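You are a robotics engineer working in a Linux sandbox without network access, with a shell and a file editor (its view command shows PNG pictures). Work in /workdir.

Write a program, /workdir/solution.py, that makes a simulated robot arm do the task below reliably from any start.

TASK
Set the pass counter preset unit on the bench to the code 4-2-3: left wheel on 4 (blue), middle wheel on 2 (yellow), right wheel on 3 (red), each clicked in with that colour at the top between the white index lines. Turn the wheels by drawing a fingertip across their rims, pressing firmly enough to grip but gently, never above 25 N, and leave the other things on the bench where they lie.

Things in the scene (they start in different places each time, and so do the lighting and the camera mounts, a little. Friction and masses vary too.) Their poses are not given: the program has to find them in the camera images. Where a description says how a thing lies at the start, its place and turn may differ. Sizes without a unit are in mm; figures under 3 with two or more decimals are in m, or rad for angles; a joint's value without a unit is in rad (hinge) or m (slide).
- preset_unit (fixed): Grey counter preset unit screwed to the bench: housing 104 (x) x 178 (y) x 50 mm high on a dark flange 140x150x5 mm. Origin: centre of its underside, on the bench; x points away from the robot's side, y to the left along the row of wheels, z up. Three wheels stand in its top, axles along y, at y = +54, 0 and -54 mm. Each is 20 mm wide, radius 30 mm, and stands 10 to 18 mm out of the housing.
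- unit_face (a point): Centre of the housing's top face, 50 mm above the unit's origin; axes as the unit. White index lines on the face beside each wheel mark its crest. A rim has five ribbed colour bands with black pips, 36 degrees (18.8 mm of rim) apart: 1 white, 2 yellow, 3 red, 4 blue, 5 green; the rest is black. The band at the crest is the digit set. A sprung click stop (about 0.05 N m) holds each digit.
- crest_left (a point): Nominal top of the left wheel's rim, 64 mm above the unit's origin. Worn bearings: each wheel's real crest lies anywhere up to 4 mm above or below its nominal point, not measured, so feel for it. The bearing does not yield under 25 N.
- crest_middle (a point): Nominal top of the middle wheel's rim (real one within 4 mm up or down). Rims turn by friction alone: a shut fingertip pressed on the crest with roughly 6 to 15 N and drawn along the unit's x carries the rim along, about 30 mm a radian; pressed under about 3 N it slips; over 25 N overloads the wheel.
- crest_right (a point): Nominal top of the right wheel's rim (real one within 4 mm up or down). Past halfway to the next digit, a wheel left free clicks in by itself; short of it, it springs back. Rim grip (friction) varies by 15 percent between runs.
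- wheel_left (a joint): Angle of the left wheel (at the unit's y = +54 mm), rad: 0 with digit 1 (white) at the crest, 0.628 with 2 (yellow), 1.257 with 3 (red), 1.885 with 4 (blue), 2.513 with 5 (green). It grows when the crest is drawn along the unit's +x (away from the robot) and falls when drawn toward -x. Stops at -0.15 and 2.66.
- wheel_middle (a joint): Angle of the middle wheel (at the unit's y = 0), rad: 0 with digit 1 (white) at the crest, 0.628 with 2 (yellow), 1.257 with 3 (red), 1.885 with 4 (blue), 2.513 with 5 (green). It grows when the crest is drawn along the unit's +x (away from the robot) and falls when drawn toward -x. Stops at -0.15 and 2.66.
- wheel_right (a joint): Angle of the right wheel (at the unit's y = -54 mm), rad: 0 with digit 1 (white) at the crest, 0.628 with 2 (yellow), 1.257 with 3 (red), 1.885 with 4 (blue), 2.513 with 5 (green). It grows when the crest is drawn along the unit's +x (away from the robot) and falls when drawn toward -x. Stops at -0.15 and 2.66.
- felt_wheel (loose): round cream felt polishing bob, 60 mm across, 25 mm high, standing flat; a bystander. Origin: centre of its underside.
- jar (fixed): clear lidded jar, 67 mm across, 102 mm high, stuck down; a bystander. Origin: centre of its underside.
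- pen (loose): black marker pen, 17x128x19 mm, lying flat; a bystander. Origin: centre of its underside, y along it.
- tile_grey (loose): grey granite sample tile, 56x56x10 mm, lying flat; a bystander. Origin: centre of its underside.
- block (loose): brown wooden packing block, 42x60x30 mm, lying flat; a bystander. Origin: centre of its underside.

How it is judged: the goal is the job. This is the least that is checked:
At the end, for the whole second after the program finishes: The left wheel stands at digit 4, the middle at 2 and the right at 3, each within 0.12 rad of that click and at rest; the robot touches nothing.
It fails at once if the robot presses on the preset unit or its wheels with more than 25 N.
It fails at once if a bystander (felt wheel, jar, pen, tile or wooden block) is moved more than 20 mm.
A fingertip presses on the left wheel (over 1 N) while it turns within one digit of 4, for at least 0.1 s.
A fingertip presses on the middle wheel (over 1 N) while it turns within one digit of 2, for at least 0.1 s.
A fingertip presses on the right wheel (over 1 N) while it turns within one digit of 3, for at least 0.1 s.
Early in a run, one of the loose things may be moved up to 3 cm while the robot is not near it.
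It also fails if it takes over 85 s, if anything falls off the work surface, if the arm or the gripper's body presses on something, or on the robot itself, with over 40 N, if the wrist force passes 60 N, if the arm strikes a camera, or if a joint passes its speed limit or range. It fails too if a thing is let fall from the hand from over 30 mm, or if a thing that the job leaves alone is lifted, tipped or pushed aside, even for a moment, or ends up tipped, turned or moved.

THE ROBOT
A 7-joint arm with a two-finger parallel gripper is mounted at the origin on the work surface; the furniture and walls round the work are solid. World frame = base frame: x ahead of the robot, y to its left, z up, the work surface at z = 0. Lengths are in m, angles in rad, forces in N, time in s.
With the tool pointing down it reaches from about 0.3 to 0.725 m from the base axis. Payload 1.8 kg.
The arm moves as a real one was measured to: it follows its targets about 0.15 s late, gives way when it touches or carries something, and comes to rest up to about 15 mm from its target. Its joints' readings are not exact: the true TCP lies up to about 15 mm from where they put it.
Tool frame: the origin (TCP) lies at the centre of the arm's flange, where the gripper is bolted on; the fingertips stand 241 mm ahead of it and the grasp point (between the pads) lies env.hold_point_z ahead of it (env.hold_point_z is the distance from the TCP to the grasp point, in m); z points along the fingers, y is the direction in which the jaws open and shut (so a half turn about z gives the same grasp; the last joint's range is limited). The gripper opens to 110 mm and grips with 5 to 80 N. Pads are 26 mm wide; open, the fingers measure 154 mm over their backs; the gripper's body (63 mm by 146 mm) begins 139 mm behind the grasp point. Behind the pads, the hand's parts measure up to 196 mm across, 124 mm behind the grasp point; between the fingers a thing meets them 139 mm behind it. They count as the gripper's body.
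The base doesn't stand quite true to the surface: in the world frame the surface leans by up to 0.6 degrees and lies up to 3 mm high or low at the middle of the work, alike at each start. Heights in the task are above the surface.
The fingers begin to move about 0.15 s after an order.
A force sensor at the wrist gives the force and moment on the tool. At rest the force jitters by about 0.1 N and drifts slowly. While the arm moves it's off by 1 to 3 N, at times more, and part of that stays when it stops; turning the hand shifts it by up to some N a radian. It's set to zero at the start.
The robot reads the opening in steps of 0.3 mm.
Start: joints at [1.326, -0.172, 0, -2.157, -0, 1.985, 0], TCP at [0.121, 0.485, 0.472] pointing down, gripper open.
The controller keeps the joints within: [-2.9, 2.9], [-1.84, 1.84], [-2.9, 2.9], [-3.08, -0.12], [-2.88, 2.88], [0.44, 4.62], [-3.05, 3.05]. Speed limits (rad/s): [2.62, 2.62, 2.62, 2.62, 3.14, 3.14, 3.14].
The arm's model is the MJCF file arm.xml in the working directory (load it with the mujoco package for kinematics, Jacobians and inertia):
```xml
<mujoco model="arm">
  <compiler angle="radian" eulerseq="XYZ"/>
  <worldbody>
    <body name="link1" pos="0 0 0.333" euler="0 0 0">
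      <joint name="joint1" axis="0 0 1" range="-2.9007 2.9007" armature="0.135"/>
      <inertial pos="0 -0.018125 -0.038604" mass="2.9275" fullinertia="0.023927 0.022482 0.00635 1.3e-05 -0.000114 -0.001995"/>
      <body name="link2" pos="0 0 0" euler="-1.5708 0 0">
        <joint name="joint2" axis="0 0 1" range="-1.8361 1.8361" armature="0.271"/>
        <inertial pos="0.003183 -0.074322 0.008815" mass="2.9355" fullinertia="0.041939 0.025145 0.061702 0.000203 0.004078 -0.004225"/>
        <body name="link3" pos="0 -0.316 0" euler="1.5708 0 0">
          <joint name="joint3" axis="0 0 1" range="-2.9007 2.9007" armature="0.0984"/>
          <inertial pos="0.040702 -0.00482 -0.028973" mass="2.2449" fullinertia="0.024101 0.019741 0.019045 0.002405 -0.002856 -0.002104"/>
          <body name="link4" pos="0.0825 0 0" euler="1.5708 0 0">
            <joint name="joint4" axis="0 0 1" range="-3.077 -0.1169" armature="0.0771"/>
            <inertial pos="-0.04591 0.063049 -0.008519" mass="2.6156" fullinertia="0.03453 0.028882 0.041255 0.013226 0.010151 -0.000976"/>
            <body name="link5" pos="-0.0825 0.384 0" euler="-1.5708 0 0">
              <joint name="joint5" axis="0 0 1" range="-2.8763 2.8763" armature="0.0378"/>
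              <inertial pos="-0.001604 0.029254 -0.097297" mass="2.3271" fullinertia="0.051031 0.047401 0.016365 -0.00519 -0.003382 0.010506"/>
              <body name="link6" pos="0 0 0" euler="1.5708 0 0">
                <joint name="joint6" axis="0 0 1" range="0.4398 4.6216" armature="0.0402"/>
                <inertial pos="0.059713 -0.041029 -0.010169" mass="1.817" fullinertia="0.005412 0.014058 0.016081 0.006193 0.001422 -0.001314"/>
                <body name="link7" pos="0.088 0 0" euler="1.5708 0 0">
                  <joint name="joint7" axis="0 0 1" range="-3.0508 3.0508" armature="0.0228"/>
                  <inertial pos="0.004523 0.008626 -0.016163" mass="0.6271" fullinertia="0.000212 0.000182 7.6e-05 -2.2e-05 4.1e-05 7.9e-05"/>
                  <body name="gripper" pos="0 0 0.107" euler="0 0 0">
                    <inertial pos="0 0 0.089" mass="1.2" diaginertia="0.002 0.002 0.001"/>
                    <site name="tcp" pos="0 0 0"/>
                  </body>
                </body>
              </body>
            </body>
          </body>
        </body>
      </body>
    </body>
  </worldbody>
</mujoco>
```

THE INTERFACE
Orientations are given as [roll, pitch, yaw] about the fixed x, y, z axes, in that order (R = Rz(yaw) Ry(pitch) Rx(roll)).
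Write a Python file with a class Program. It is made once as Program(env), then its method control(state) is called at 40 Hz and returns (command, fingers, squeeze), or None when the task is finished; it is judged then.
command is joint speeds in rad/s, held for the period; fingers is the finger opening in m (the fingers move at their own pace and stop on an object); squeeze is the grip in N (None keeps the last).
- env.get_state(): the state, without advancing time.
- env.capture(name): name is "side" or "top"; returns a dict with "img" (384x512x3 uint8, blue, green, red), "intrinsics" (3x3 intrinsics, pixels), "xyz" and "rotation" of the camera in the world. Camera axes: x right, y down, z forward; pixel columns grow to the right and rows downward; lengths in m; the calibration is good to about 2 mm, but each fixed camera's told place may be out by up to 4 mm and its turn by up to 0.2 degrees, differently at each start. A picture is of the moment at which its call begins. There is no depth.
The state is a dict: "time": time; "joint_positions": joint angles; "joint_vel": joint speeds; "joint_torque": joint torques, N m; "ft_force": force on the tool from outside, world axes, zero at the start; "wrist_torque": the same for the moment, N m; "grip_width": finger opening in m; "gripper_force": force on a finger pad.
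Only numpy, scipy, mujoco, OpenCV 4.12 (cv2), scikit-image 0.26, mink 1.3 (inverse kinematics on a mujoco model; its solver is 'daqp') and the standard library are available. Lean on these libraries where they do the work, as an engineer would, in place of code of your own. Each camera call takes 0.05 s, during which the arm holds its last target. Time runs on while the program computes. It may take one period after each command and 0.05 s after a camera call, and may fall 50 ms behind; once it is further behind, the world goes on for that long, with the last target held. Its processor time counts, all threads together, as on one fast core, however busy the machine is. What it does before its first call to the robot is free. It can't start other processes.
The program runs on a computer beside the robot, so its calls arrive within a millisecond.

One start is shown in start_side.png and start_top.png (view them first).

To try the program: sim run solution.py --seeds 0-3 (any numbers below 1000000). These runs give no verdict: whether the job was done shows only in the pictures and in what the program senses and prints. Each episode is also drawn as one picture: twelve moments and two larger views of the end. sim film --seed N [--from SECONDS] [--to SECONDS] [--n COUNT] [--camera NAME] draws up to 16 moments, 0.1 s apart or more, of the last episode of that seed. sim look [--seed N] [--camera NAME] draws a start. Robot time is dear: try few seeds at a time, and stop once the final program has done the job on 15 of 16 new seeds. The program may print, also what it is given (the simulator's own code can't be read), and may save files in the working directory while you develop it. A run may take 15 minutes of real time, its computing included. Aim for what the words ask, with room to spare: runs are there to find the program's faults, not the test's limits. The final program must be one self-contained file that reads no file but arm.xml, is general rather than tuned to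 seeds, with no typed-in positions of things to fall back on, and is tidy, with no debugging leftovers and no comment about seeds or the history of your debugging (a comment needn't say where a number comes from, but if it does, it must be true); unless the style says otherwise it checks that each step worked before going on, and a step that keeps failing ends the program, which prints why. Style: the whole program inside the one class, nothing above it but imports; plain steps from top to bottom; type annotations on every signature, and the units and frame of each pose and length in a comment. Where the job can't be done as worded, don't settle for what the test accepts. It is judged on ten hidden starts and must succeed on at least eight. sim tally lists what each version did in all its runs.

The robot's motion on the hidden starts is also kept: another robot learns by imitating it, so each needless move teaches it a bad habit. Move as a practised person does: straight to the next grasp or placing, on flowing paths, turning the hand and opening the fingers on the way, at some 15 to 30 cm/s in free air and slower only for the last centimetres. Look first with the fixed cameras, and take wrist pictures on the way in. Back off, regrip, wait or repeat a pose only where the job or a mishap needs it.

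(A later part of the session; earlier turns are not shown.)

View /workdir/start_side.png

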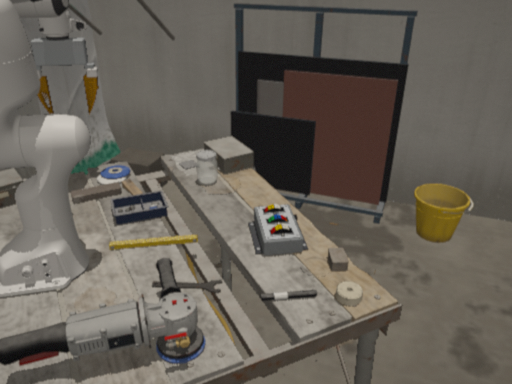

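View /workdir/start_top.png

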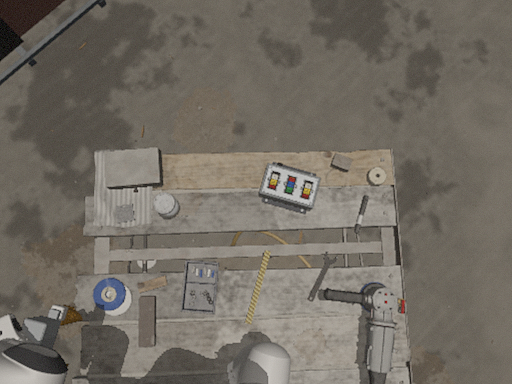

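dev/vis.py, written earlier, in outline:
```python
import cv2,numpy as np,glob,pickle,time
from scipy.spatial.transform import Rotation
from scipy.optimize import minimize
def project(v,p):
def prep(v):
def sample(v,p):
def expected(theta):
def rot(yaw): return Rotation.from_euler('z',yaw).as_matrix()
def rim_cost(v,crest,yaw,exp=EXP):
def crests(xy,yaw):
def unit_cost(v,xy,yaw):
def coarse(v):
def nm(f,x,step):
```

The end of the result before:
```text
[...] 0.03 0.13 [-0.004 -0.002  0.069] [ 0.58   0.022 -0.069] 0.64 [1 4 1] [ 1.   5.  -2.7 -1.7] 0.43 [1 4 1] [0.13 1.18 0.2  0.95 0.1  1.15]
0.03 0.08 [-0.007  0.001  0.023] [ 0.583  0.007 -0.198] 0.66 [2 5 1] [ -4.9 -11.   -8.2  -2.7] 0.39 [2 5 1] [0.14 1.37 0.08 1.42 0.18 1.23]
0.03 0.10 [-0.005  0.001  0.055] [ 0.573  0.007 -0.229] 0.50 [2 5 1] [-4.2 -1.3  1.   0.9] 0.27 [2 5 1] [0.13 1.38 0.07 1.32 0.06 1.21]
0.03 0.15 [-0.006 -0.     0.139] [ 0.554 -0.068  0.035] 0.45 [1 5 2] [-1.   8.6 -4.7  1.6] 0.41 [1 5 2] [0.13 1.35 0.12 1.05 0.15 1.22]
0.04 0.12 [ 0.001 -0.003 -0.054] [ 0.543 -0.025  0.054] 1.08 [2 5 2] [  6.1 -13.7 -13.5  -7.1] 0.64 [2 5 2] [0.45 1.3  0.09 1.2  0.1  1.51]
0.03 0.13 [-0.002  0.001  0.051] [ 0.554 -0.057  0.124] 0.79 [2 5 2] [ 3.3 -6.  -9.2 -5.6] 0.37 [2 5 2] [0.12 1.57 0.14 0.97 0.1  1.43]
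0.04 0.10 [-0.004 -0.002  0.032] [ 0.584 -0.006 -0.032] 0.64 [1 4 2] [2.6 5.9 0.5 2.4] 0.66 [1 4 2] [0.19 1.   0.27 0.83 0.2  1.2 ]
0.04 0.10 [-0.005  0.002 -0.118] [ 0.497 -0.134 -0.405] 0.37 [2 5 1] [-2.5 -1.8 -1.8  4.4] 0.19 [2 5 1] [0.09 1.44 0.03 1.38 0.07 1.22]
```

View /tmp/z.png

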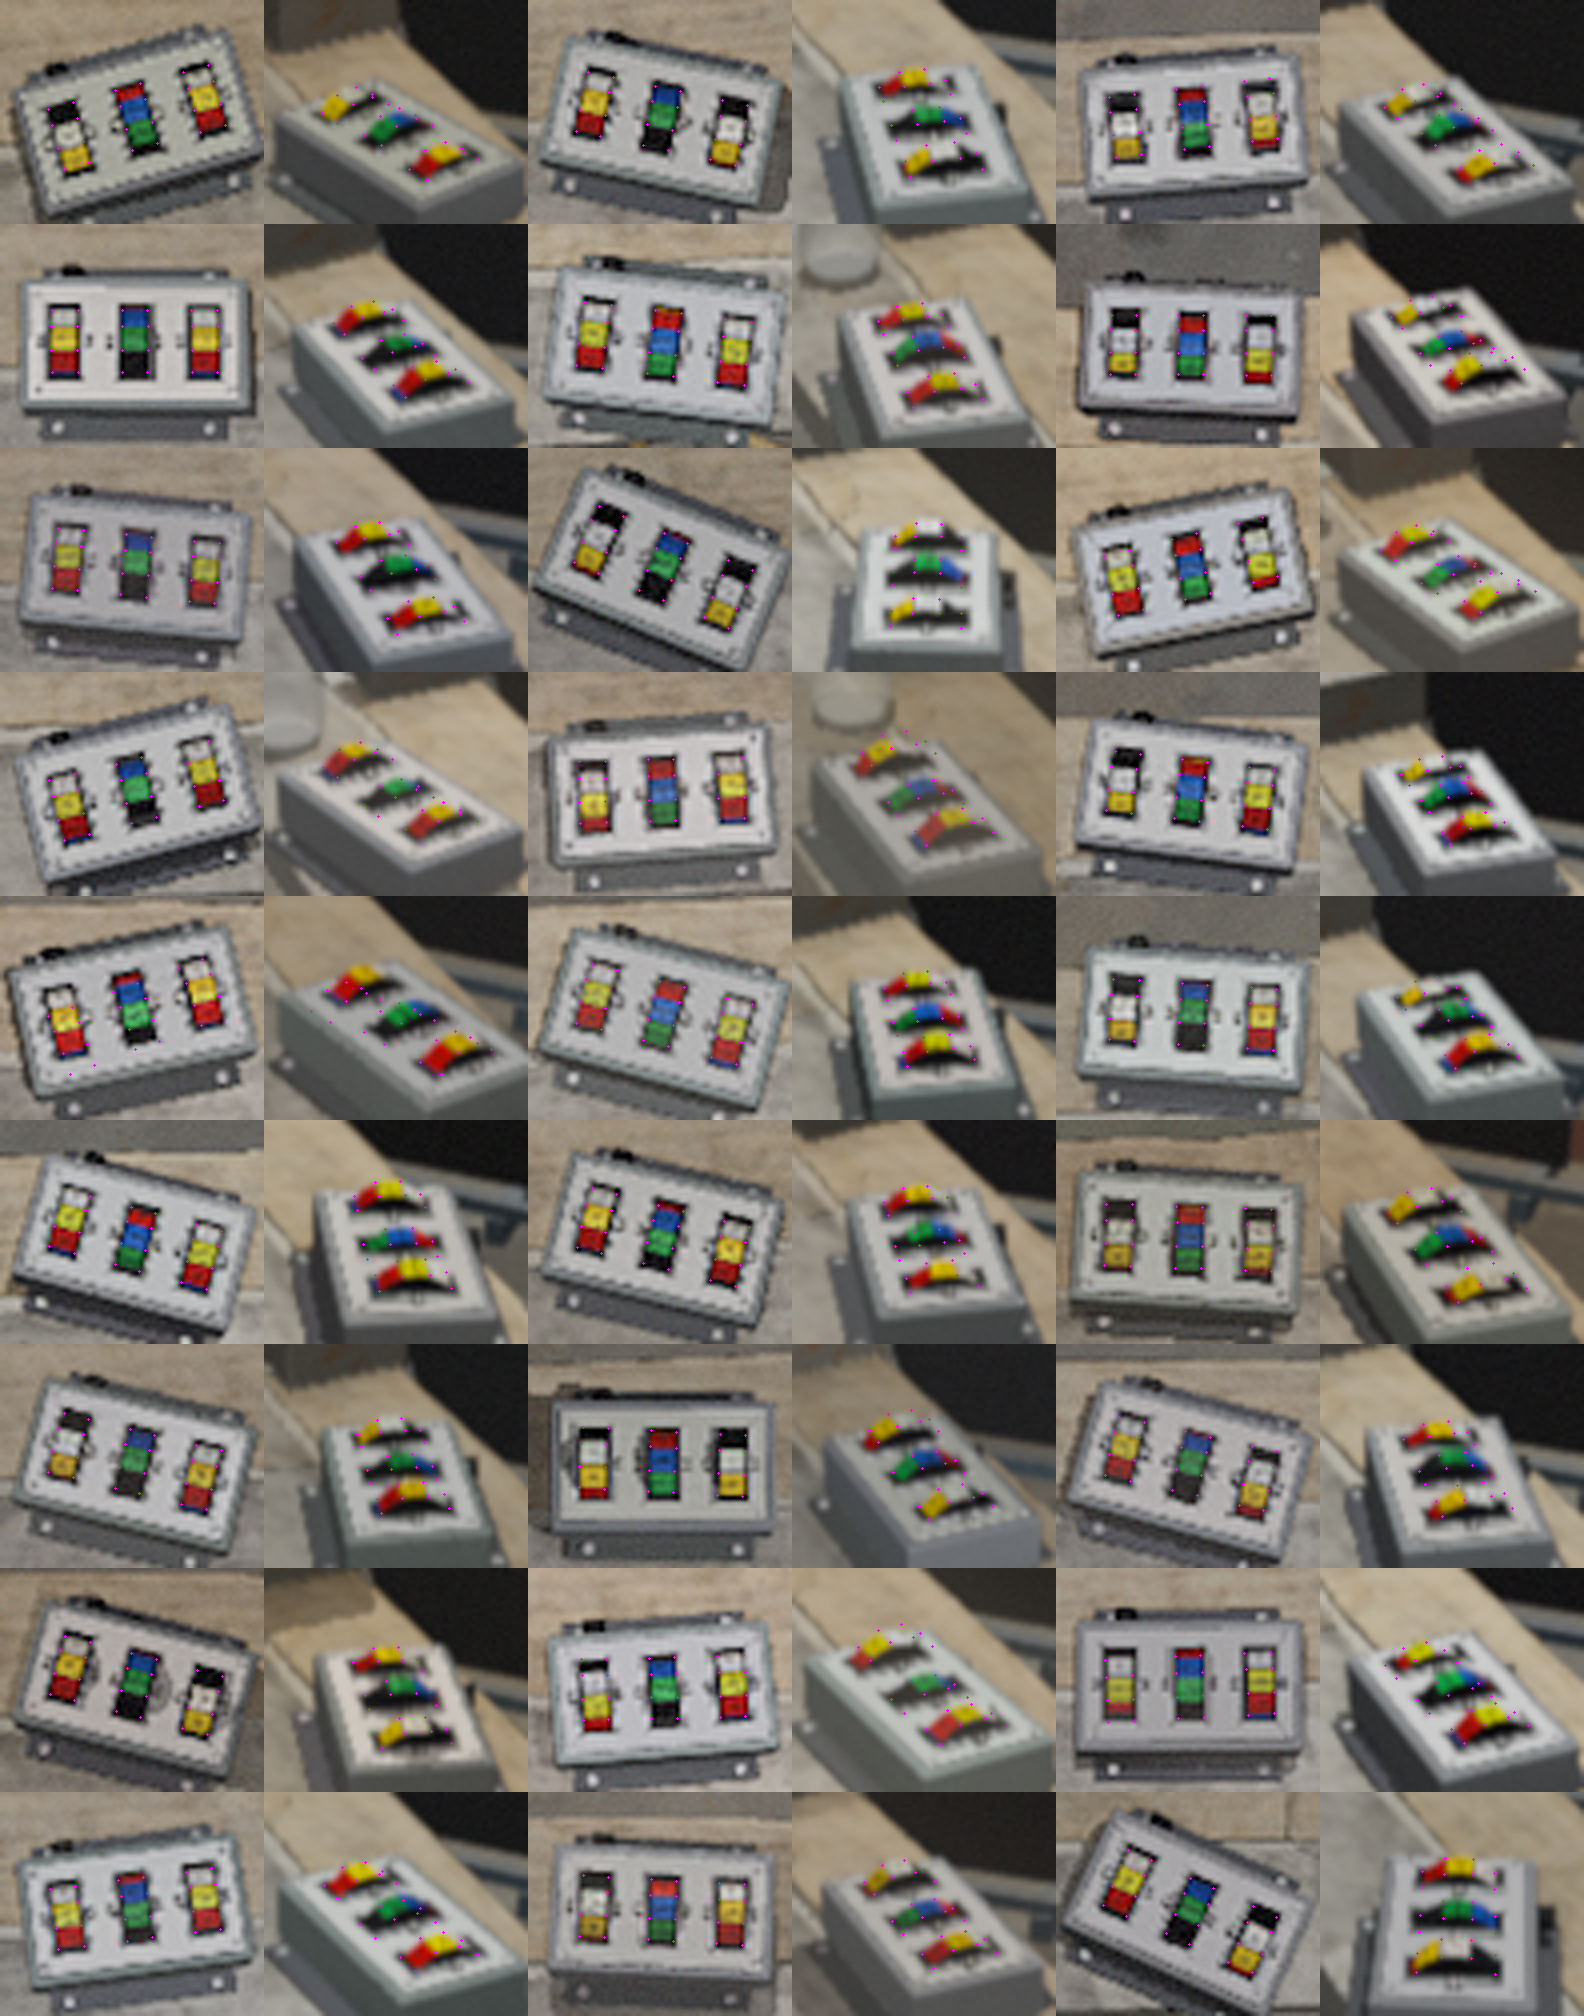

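```bash
cd /workdir; cat > dev/probe2.py <<'E'
import numpy as np, pickle, time, os
class Program:
    def __init__(s, env):
        s.env=env; s.g=s.run()
    def run(s):
        L=[]
        for n in (0,2,6,16):
            for i in range(n): yield
            d={n:s.env.capture(n) for n in ('top','side')}; d['t']=s.env.get_state()['time']; L.append(d)
        pickle.dump(L,open('data/settle_%d.pkl'%time.time_ns(),'wb'))
    def control(s, st):
        try: next(s.g)
        except StopIteration: return None
        return np.zeros(7),0.11,None
E
sim run dev/probe2.py --seeds 0-5 >/dev/null; cat > /tmp/a.py <<'E'
import sys; sys.path.insert(0,'dev')
from vis import *
rows=[]
for f in sorted(glob.glob('data/settle_*')):
    L=pickle.load(open(f,'rb')); r=[]
    for d in L:
        top,side=prep(d['top']),prep(d['side'])
        if not r: C=locate(top,side)[-2]
        for v in (top,side):
            c=project(v,C[1]).astype(int); r.append(cv2.resize(v['img'][c[1]-25:c[1]+25,c[0]-28:c[0]+28],None,fx=4,fy=4,interpolation=cv2.INTER_CUBIC))
    print([d['t'] for d in L]); rows.append(np.hstack(r[::2]+r[1::2]))
cv2.imwrite('/tmp/z.png',np.vstack(rows))
E
python /tmp/a.py
```

View /tmp/z.png

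```text
[0.1, 0.25, 0.5, 1.0]
[0.1, 0.25, 0.5, 1.0]
[0.1, 0.25, 0.5, 1.0]
[0.1, 0.25, 0.5, 1.0]
[0.1, 0.25, 0.5, 1.0]
[0.1, 0.25, 0.5, 1.0]
```

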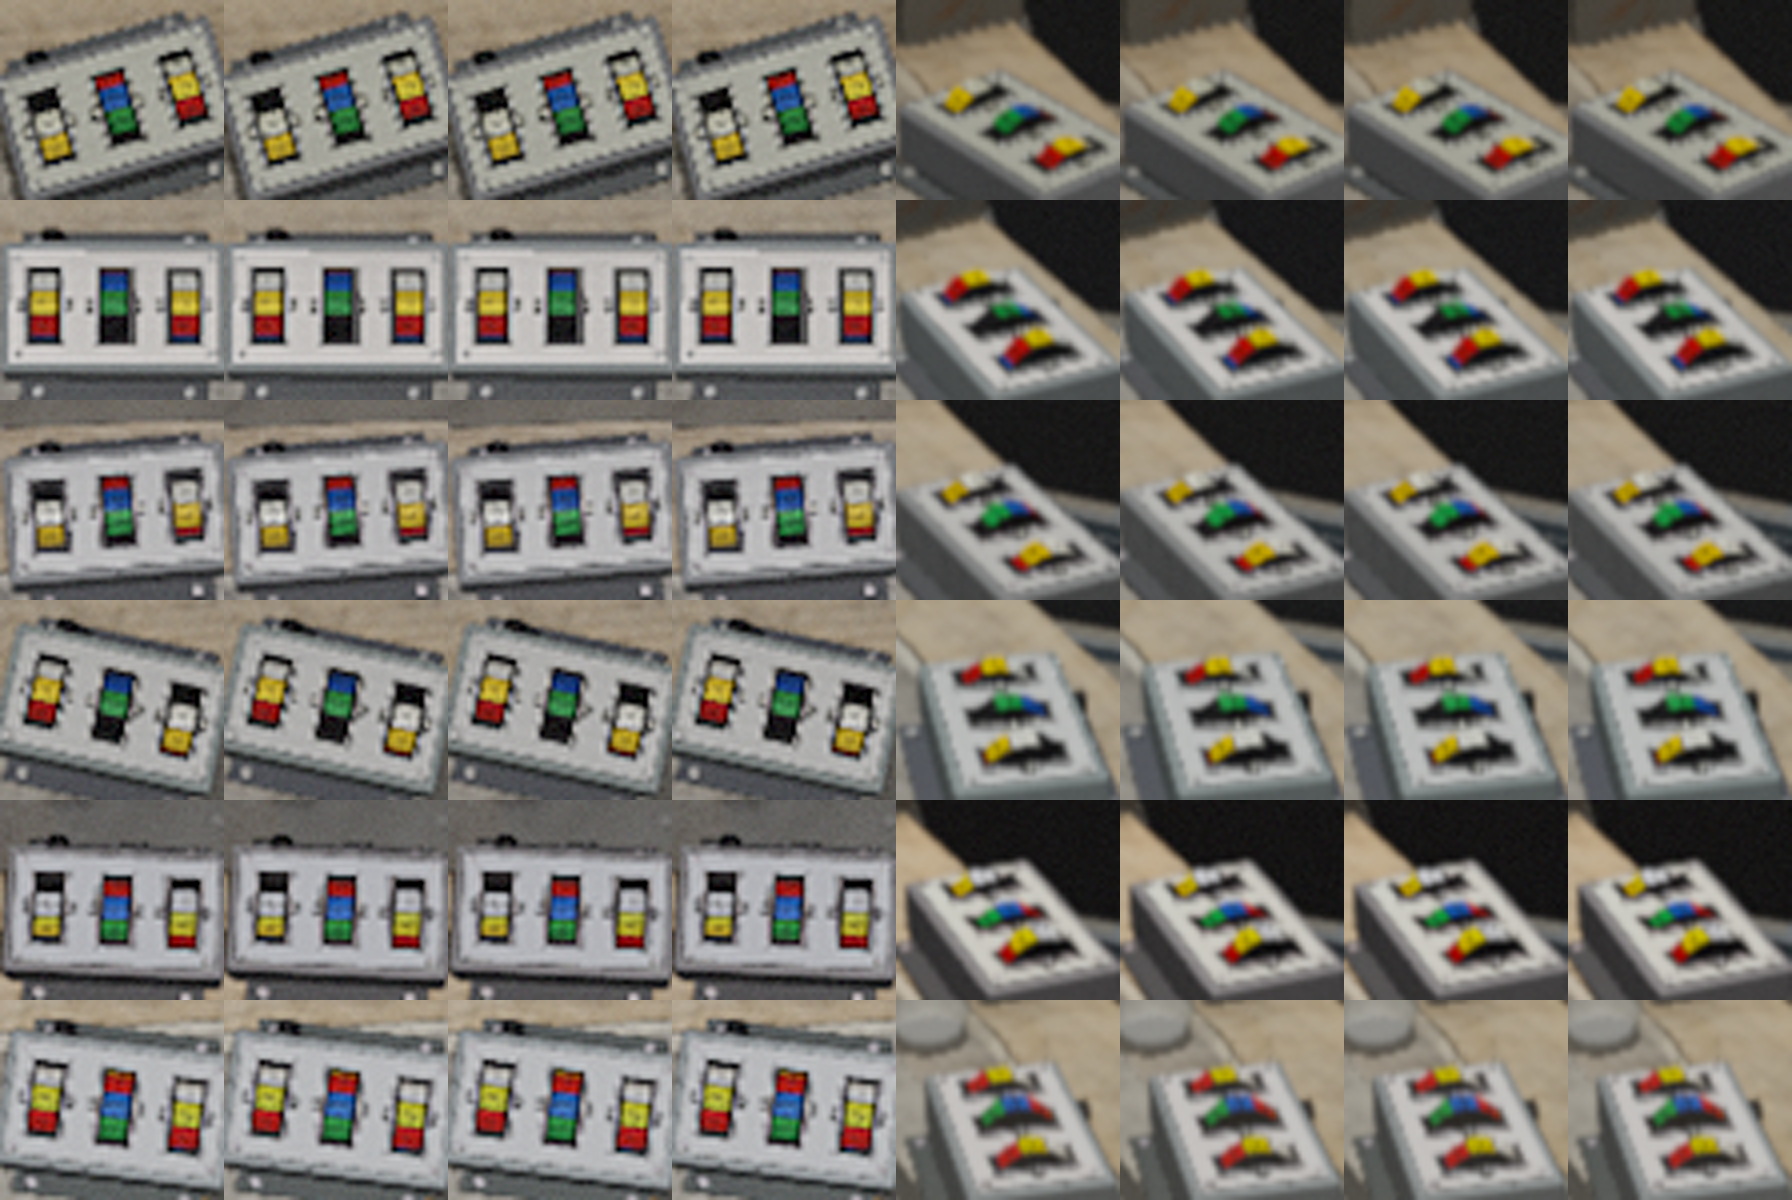

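```bash
cd /workdir; ls pics | head -60; cat > /tmp/a.py <<'E'
import sys; sys.path.insert(0,'dev')
from vis import *
D=[pickle.load(open(f,'rb')) for f in sorted(glob.glob('data/start_*'))]
g=np.stack(np.meshgrid(np.arange(.08,-.08,-.00025),np.arange(.11,-.11,-.00025),[.05],indexing='ij'),-1)[:,:,0]
ims=[]
for d in D:
    top,side=prep(d['top']),prep(d['side']); r=locate(top,side); p=r[1]
    if r[2]>.5: continue
    w=g@rot(p[2]).T+[p[0],p[1],0]
    ims.append(cv2.remap(top['img'],project(top,w).astype(np.float32),None,cv2.INTER_CUBIC))
m=np.mean(ims,0).astype(np.uint8)
for i in range(0,640,40): m[i,:8]=(0,0,255)
for i in range(0,880,40): m[:8,i]=(0,0,255)
cv2.imwrite('/tmp/z.png',np.hstack([m,ims[2]]))
E
python /tmp/a.py
```

View /tmp/z.png

```text
film_33_0.png
film_33_1.png
film_33_2.png
film_33_3.png
film_33_4.png
film_33_5.png
look_1.png
look_10.png
look_11.png
look_12.png
look_2.png
look_3.png
look_4.png
look_5.png
look_6.png
look_7.png
look_8.png
look_9.png
```

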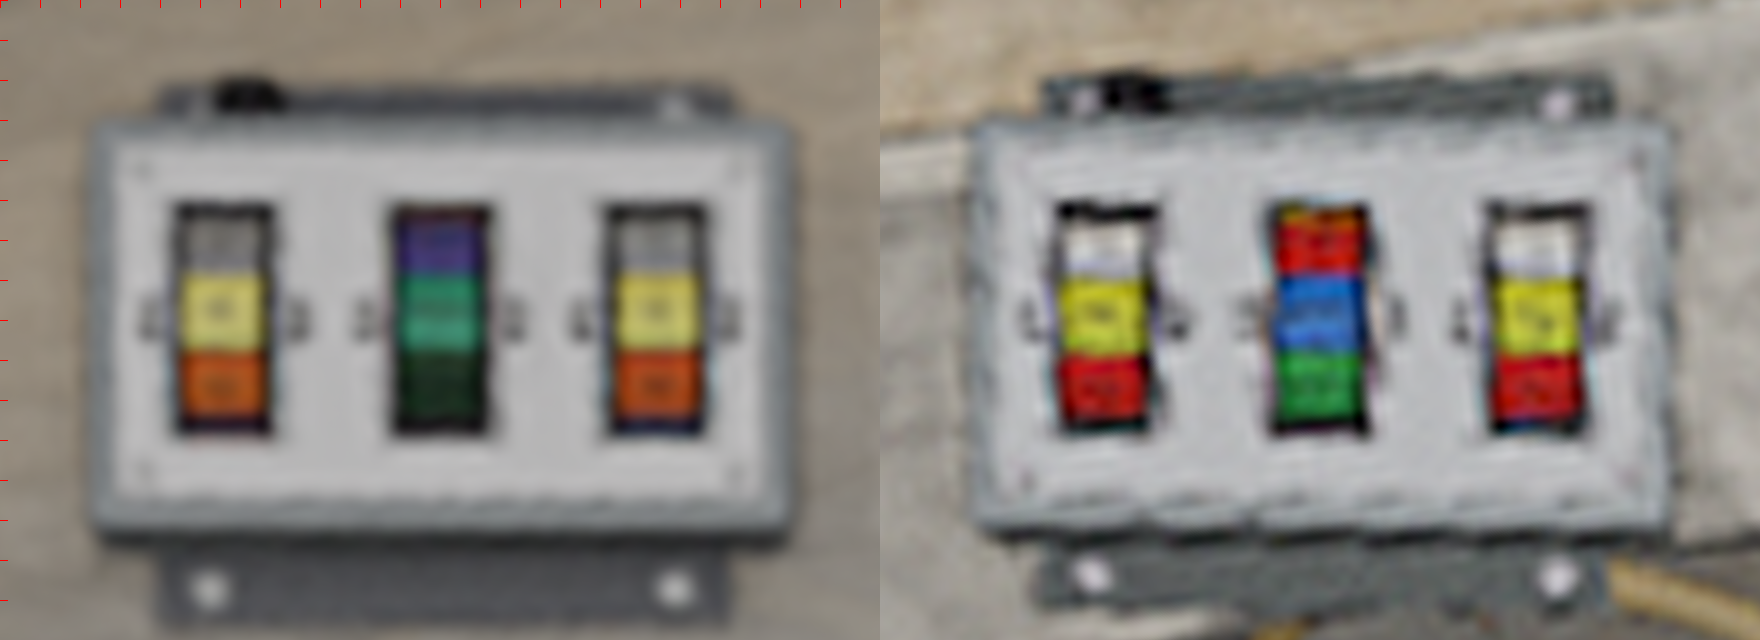

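```bash
cd /workdir; cat > dev/base.py <<'E'
import mujoco, mink
class Base:
    def __init__(s, env):
        s.env=env; s.m=mujoco.MjModel.from_xml_path('arm.xml'); s.d=mujoco.MjData(s.m)
        s.q0=np.array([1.326,-0.172,0,-2.157,0,1.985,0]); s.qc=s.q0.copy()
        s.log=[]; s.pics=[]; s.g=s.run(); s.tag=''
    def fk(s,q):
        s.d.qpos[:]=q; mujoco.mj_kinematics(s.m,s.d); mujoco.mj_comPos(s.m,s.d)
        Rm=s.d.site_xmat[0].reshape(3,3).copy(); return s.d.site_xpos[0]+.241*Rm[:,2],Rm
    def ik(s,p,Rm):
        q=s.qc.copy()
        for i in range(3):
            x,Rr=s.fk(q); jp=np.zeros((3,7));jr=np.zeros((3,7)); mujoco.mj_jac(s.m,s.d,jp,jr,x,7)
            J=np.vstack([jp,jr,[0,0,1,0,0,0,0]]); e=np.r_[p-x,Rotation.from_matrix(Rm@Rr.T).as_rotvec(),-q[2]]
            q+=np.linalg.solve(J,e)
        return q
    def down(s,yaw): return Rotation.from_euler('xyz',[np.pi,0,yaw]).as_matrix()
    def step(s,p,yaw):
        s.p=np.array(p); s.yaw=yaw
        q=s.ik(p,s.down(yaw)); v=(q-s.qc)*40; s.qc=q; yield v
    def move(s,p,yaw,T):
        p0,y0=s.p,s.yaw; n=int(T*40)
        for i in range(1,n+1):
            u=i/n; u=u**3*(10-15*u+6*u*u); yield from s.step(p0+(p-p0)*u,y0+(yaw-y0)*u)
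    def wait(s,T):
        for i in range(int(T*40)): yield np.zeros(7)
    def snap(s,names=('side',)):
        for n in names:
            st=s.env.get_state(); v=s.env.capture(n); v['st']=st; v['tag']=s.tag; v['name']=n; s.pics.append(v)
    def control(s, st):
        s.st=st; s.tip,s.Rt=s.fk(st['joint_positions']); s.F=st['ft_force']
        s.log.append(dict(st,tip=s.tip,Rt=s.Rt,tgt=s.fk(s.qc)[0],qc=s.qc.copy(),tag=s.tag))
        try: v=next(s.g)
        except StopIteration:
            pickle.dump(dict(log=s.log,pics=s.pics,info=s.info),open('data/%s_%d.pkl'%(s.name,time.time_ns()),'wb')); return None
        return v,0.0,40
E
cat > dev/e1.py <<'E'
class Program(Base):
    name='e1'
    def run(s):
        s.snap(('top','side')); top,side=[prep(dict(v)) for v in s.pics]
        r=locate(top,side); p=r[1]; C=r[-2]; s.info=dict(p=p,C=C,C2=r[-1]); ex=rot(p[2])[:,0]
        s.p,Rm=s.fk(s.qc); s.yaw=np.arctan2(Rm[1,0],Rm[0,0])
        for w,dy,sg in ((0,0,1),(2,np.pi/2,1)):
            s.tag='move%d'%w
            yield from s.move(C[w]+[0,0,.04]-sg*ex*.008,p[2]+dy,3 if w==0 else 2)
            yield from s.wait(.8); s.snap(('top','side')); F0=s.F.copy()
            s.tag='down%d'%w
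            while s.F[2]-F0[2]<8 and s.p[2]>.02: yield from s.step(s.p-[0,0,.015/40],s.yaw)
            s.tag='hold%d'%w
            yield from s.wait(.6); s.snap()
            for k in range(4):
                s.tag='draw%d'%w
                for i in range(24):
                    yield from s.step(s.p+sg*ex*.015/40+EZ*np.clip((s.F[2]-F0[2]-9)*.002,-.02,.02)/40,s.yaw)
                s.snap()
            yield from s.wait(.5); s.snap()
            s.tag='up%d'%w
            yield from s.move(s.p+[0,0,.05],s.yaw,1); yield from s.wait(.4); s.snap()
E
mk(){ (sed '/^if __name__/,$d' dev/vis.py; cat dev/base.py dev/$1.py) > dev/run_$1.py; }; mk e1; sim run dev/run_e1.py --seeds 3
cat > dev/plot.py <<'E'
import cv2,numpy as np
COL=[(0,0,220),(0,150,0),(220,0,0),(0,140,200),(150,0,150),(120,120,0),(0,0,0)]
def plot(t,panels,fn,W=1600,H=230,tags=None):
    out=[]
    for name,Y in panels:
        Y=np.asarray(Y).reshape(len(t),-1); im=np.full((H,W,3),255,np.uint8); lo,hi=np.nanmin(Y),np.nanmax(Y)+1e-9
        X=(50+(t-t[0])/(t[-1]-t[0])*(W-60)); f=lambda y:H-15-(y-lo)/(hi-lo)*(H-30)
        st=10**np.floor(np.log10((hi-lo)/2.5)); st*= 5 if (hi-lo)/st>20 else 2 if (hi-lo)/st>10 else 1
        for y in np.arange(np.ceil(lo/st)*st,hi,st):
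            cv2.line(im,(50,int(f(y))),(W,int(f(y))),(225,225,225)); cv2.putText(im,'%g'%round(y,5),(2,int(f(y))+4),0,.4,(0,0,0))
        for k in range(int(t[0])+1,int(t[-1])+1):
            x=int(np.interp(k,t,X)); cv2.line(im,(x,0),(x,H),(225,225,225)); cv2.putText(im,str(k),(x,H-2),0,.4,(0,0,0))
        if tags is not None:
            for i in range(1,len(t)):
                if tags[i]!=tags[i-1]: cv2.line(im,(int(X[i]),0),(int(X[i]),H),(200,200,120)); cv2.putText(im,tags[i],(int(X[i]),26),0,.35,(90,90,0))
        for k in range(Y.shape[1]): cv2.polylines(im,[(np.c_[X,f(Y[:,k])]*16).astype(np.int32)],False,COL[k%7],1,cv2.LINE_AA,4)
        cv2.putText(im,name,(55,12),0,.5,(0,0,0)); out.append(im)
    cv2.imwrite(fn,np.vstack(out))
E
cat > dev/show.py <<'E'
import sys; sys.path.insert(0,'dev')
from vis import *; from plot import plot
d=pickle.load(open(sorted(glob.glob('data/%s_*'%sys.argv[1]))[-1],'rb')); L=d['log']; I=d['info']; Rz=rot(I['p'][2])
A=lambda k:np.array([l[k] for l in L]); t=A('time'); tip=(A('tip')-I['C'][1])@Rz*1000; tg=(A('tgt')-I['C'][1])@Rz*1000
plot(t,[('x tip,tgt',np.clip(np.c_[tip[:,0],tg[:,0]],-40,40)),('z',np.clip(np.c_[tip[:,2],tg[:,2]],-40,50)),('tgt-tip',np.clip(tg-tip,-20,20)),('F',A('ft_force')@Rz),('M',A('wrist_torque')@Rz),('qc-q',np.clip(A('qc')-A('joint_positions'),-.04,.04))],'/tmp/p.png',tags=A('tag'))
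T=[]
for v in d['pics']:
    v=prep(v); c=project(v,I['C'][1]).astype(int); im=cv2.resize(v['img'][c[1]-60:c[1]+25,c[0]-35:c[0]+35],None,fx=4,fy=4,interpolation=cv2.INTER_CUBIC)
    i=np.argmin(abs(t-v['st']['time'])); u=(project(v,L[i]['tip'])-c+[35,60]+.5)*4-.5; cv2.circle(im,tuple(u.round().astype(int)),2,(255,0,255),-1)
    cv2.putText(im,'%s %.1f'%(v['tag'],v['st']['time']),(2,12),0,.5,(255,255,0)); T.append(im)
while len(T)%6: T.append(T[0]*0)
cv2.imwrite('/tmp/z.png',np.vstack([np.hstack(T[i:i+6]) for i in range(0,len(T),6)]))
E
python dev/show.py e1
```

View /tmp/z.png

View /tmp/p.png

```text
seed 3: ran (25.72 s)
  peaks (forces smoothed over 0.04 s; joint_speed as a share of its limit): {'wrist_N': 15.52, 'joint_speed': 0.51}
seed 3 drawn, picture: /workdir/pics/film_34_3.png
1 run
```

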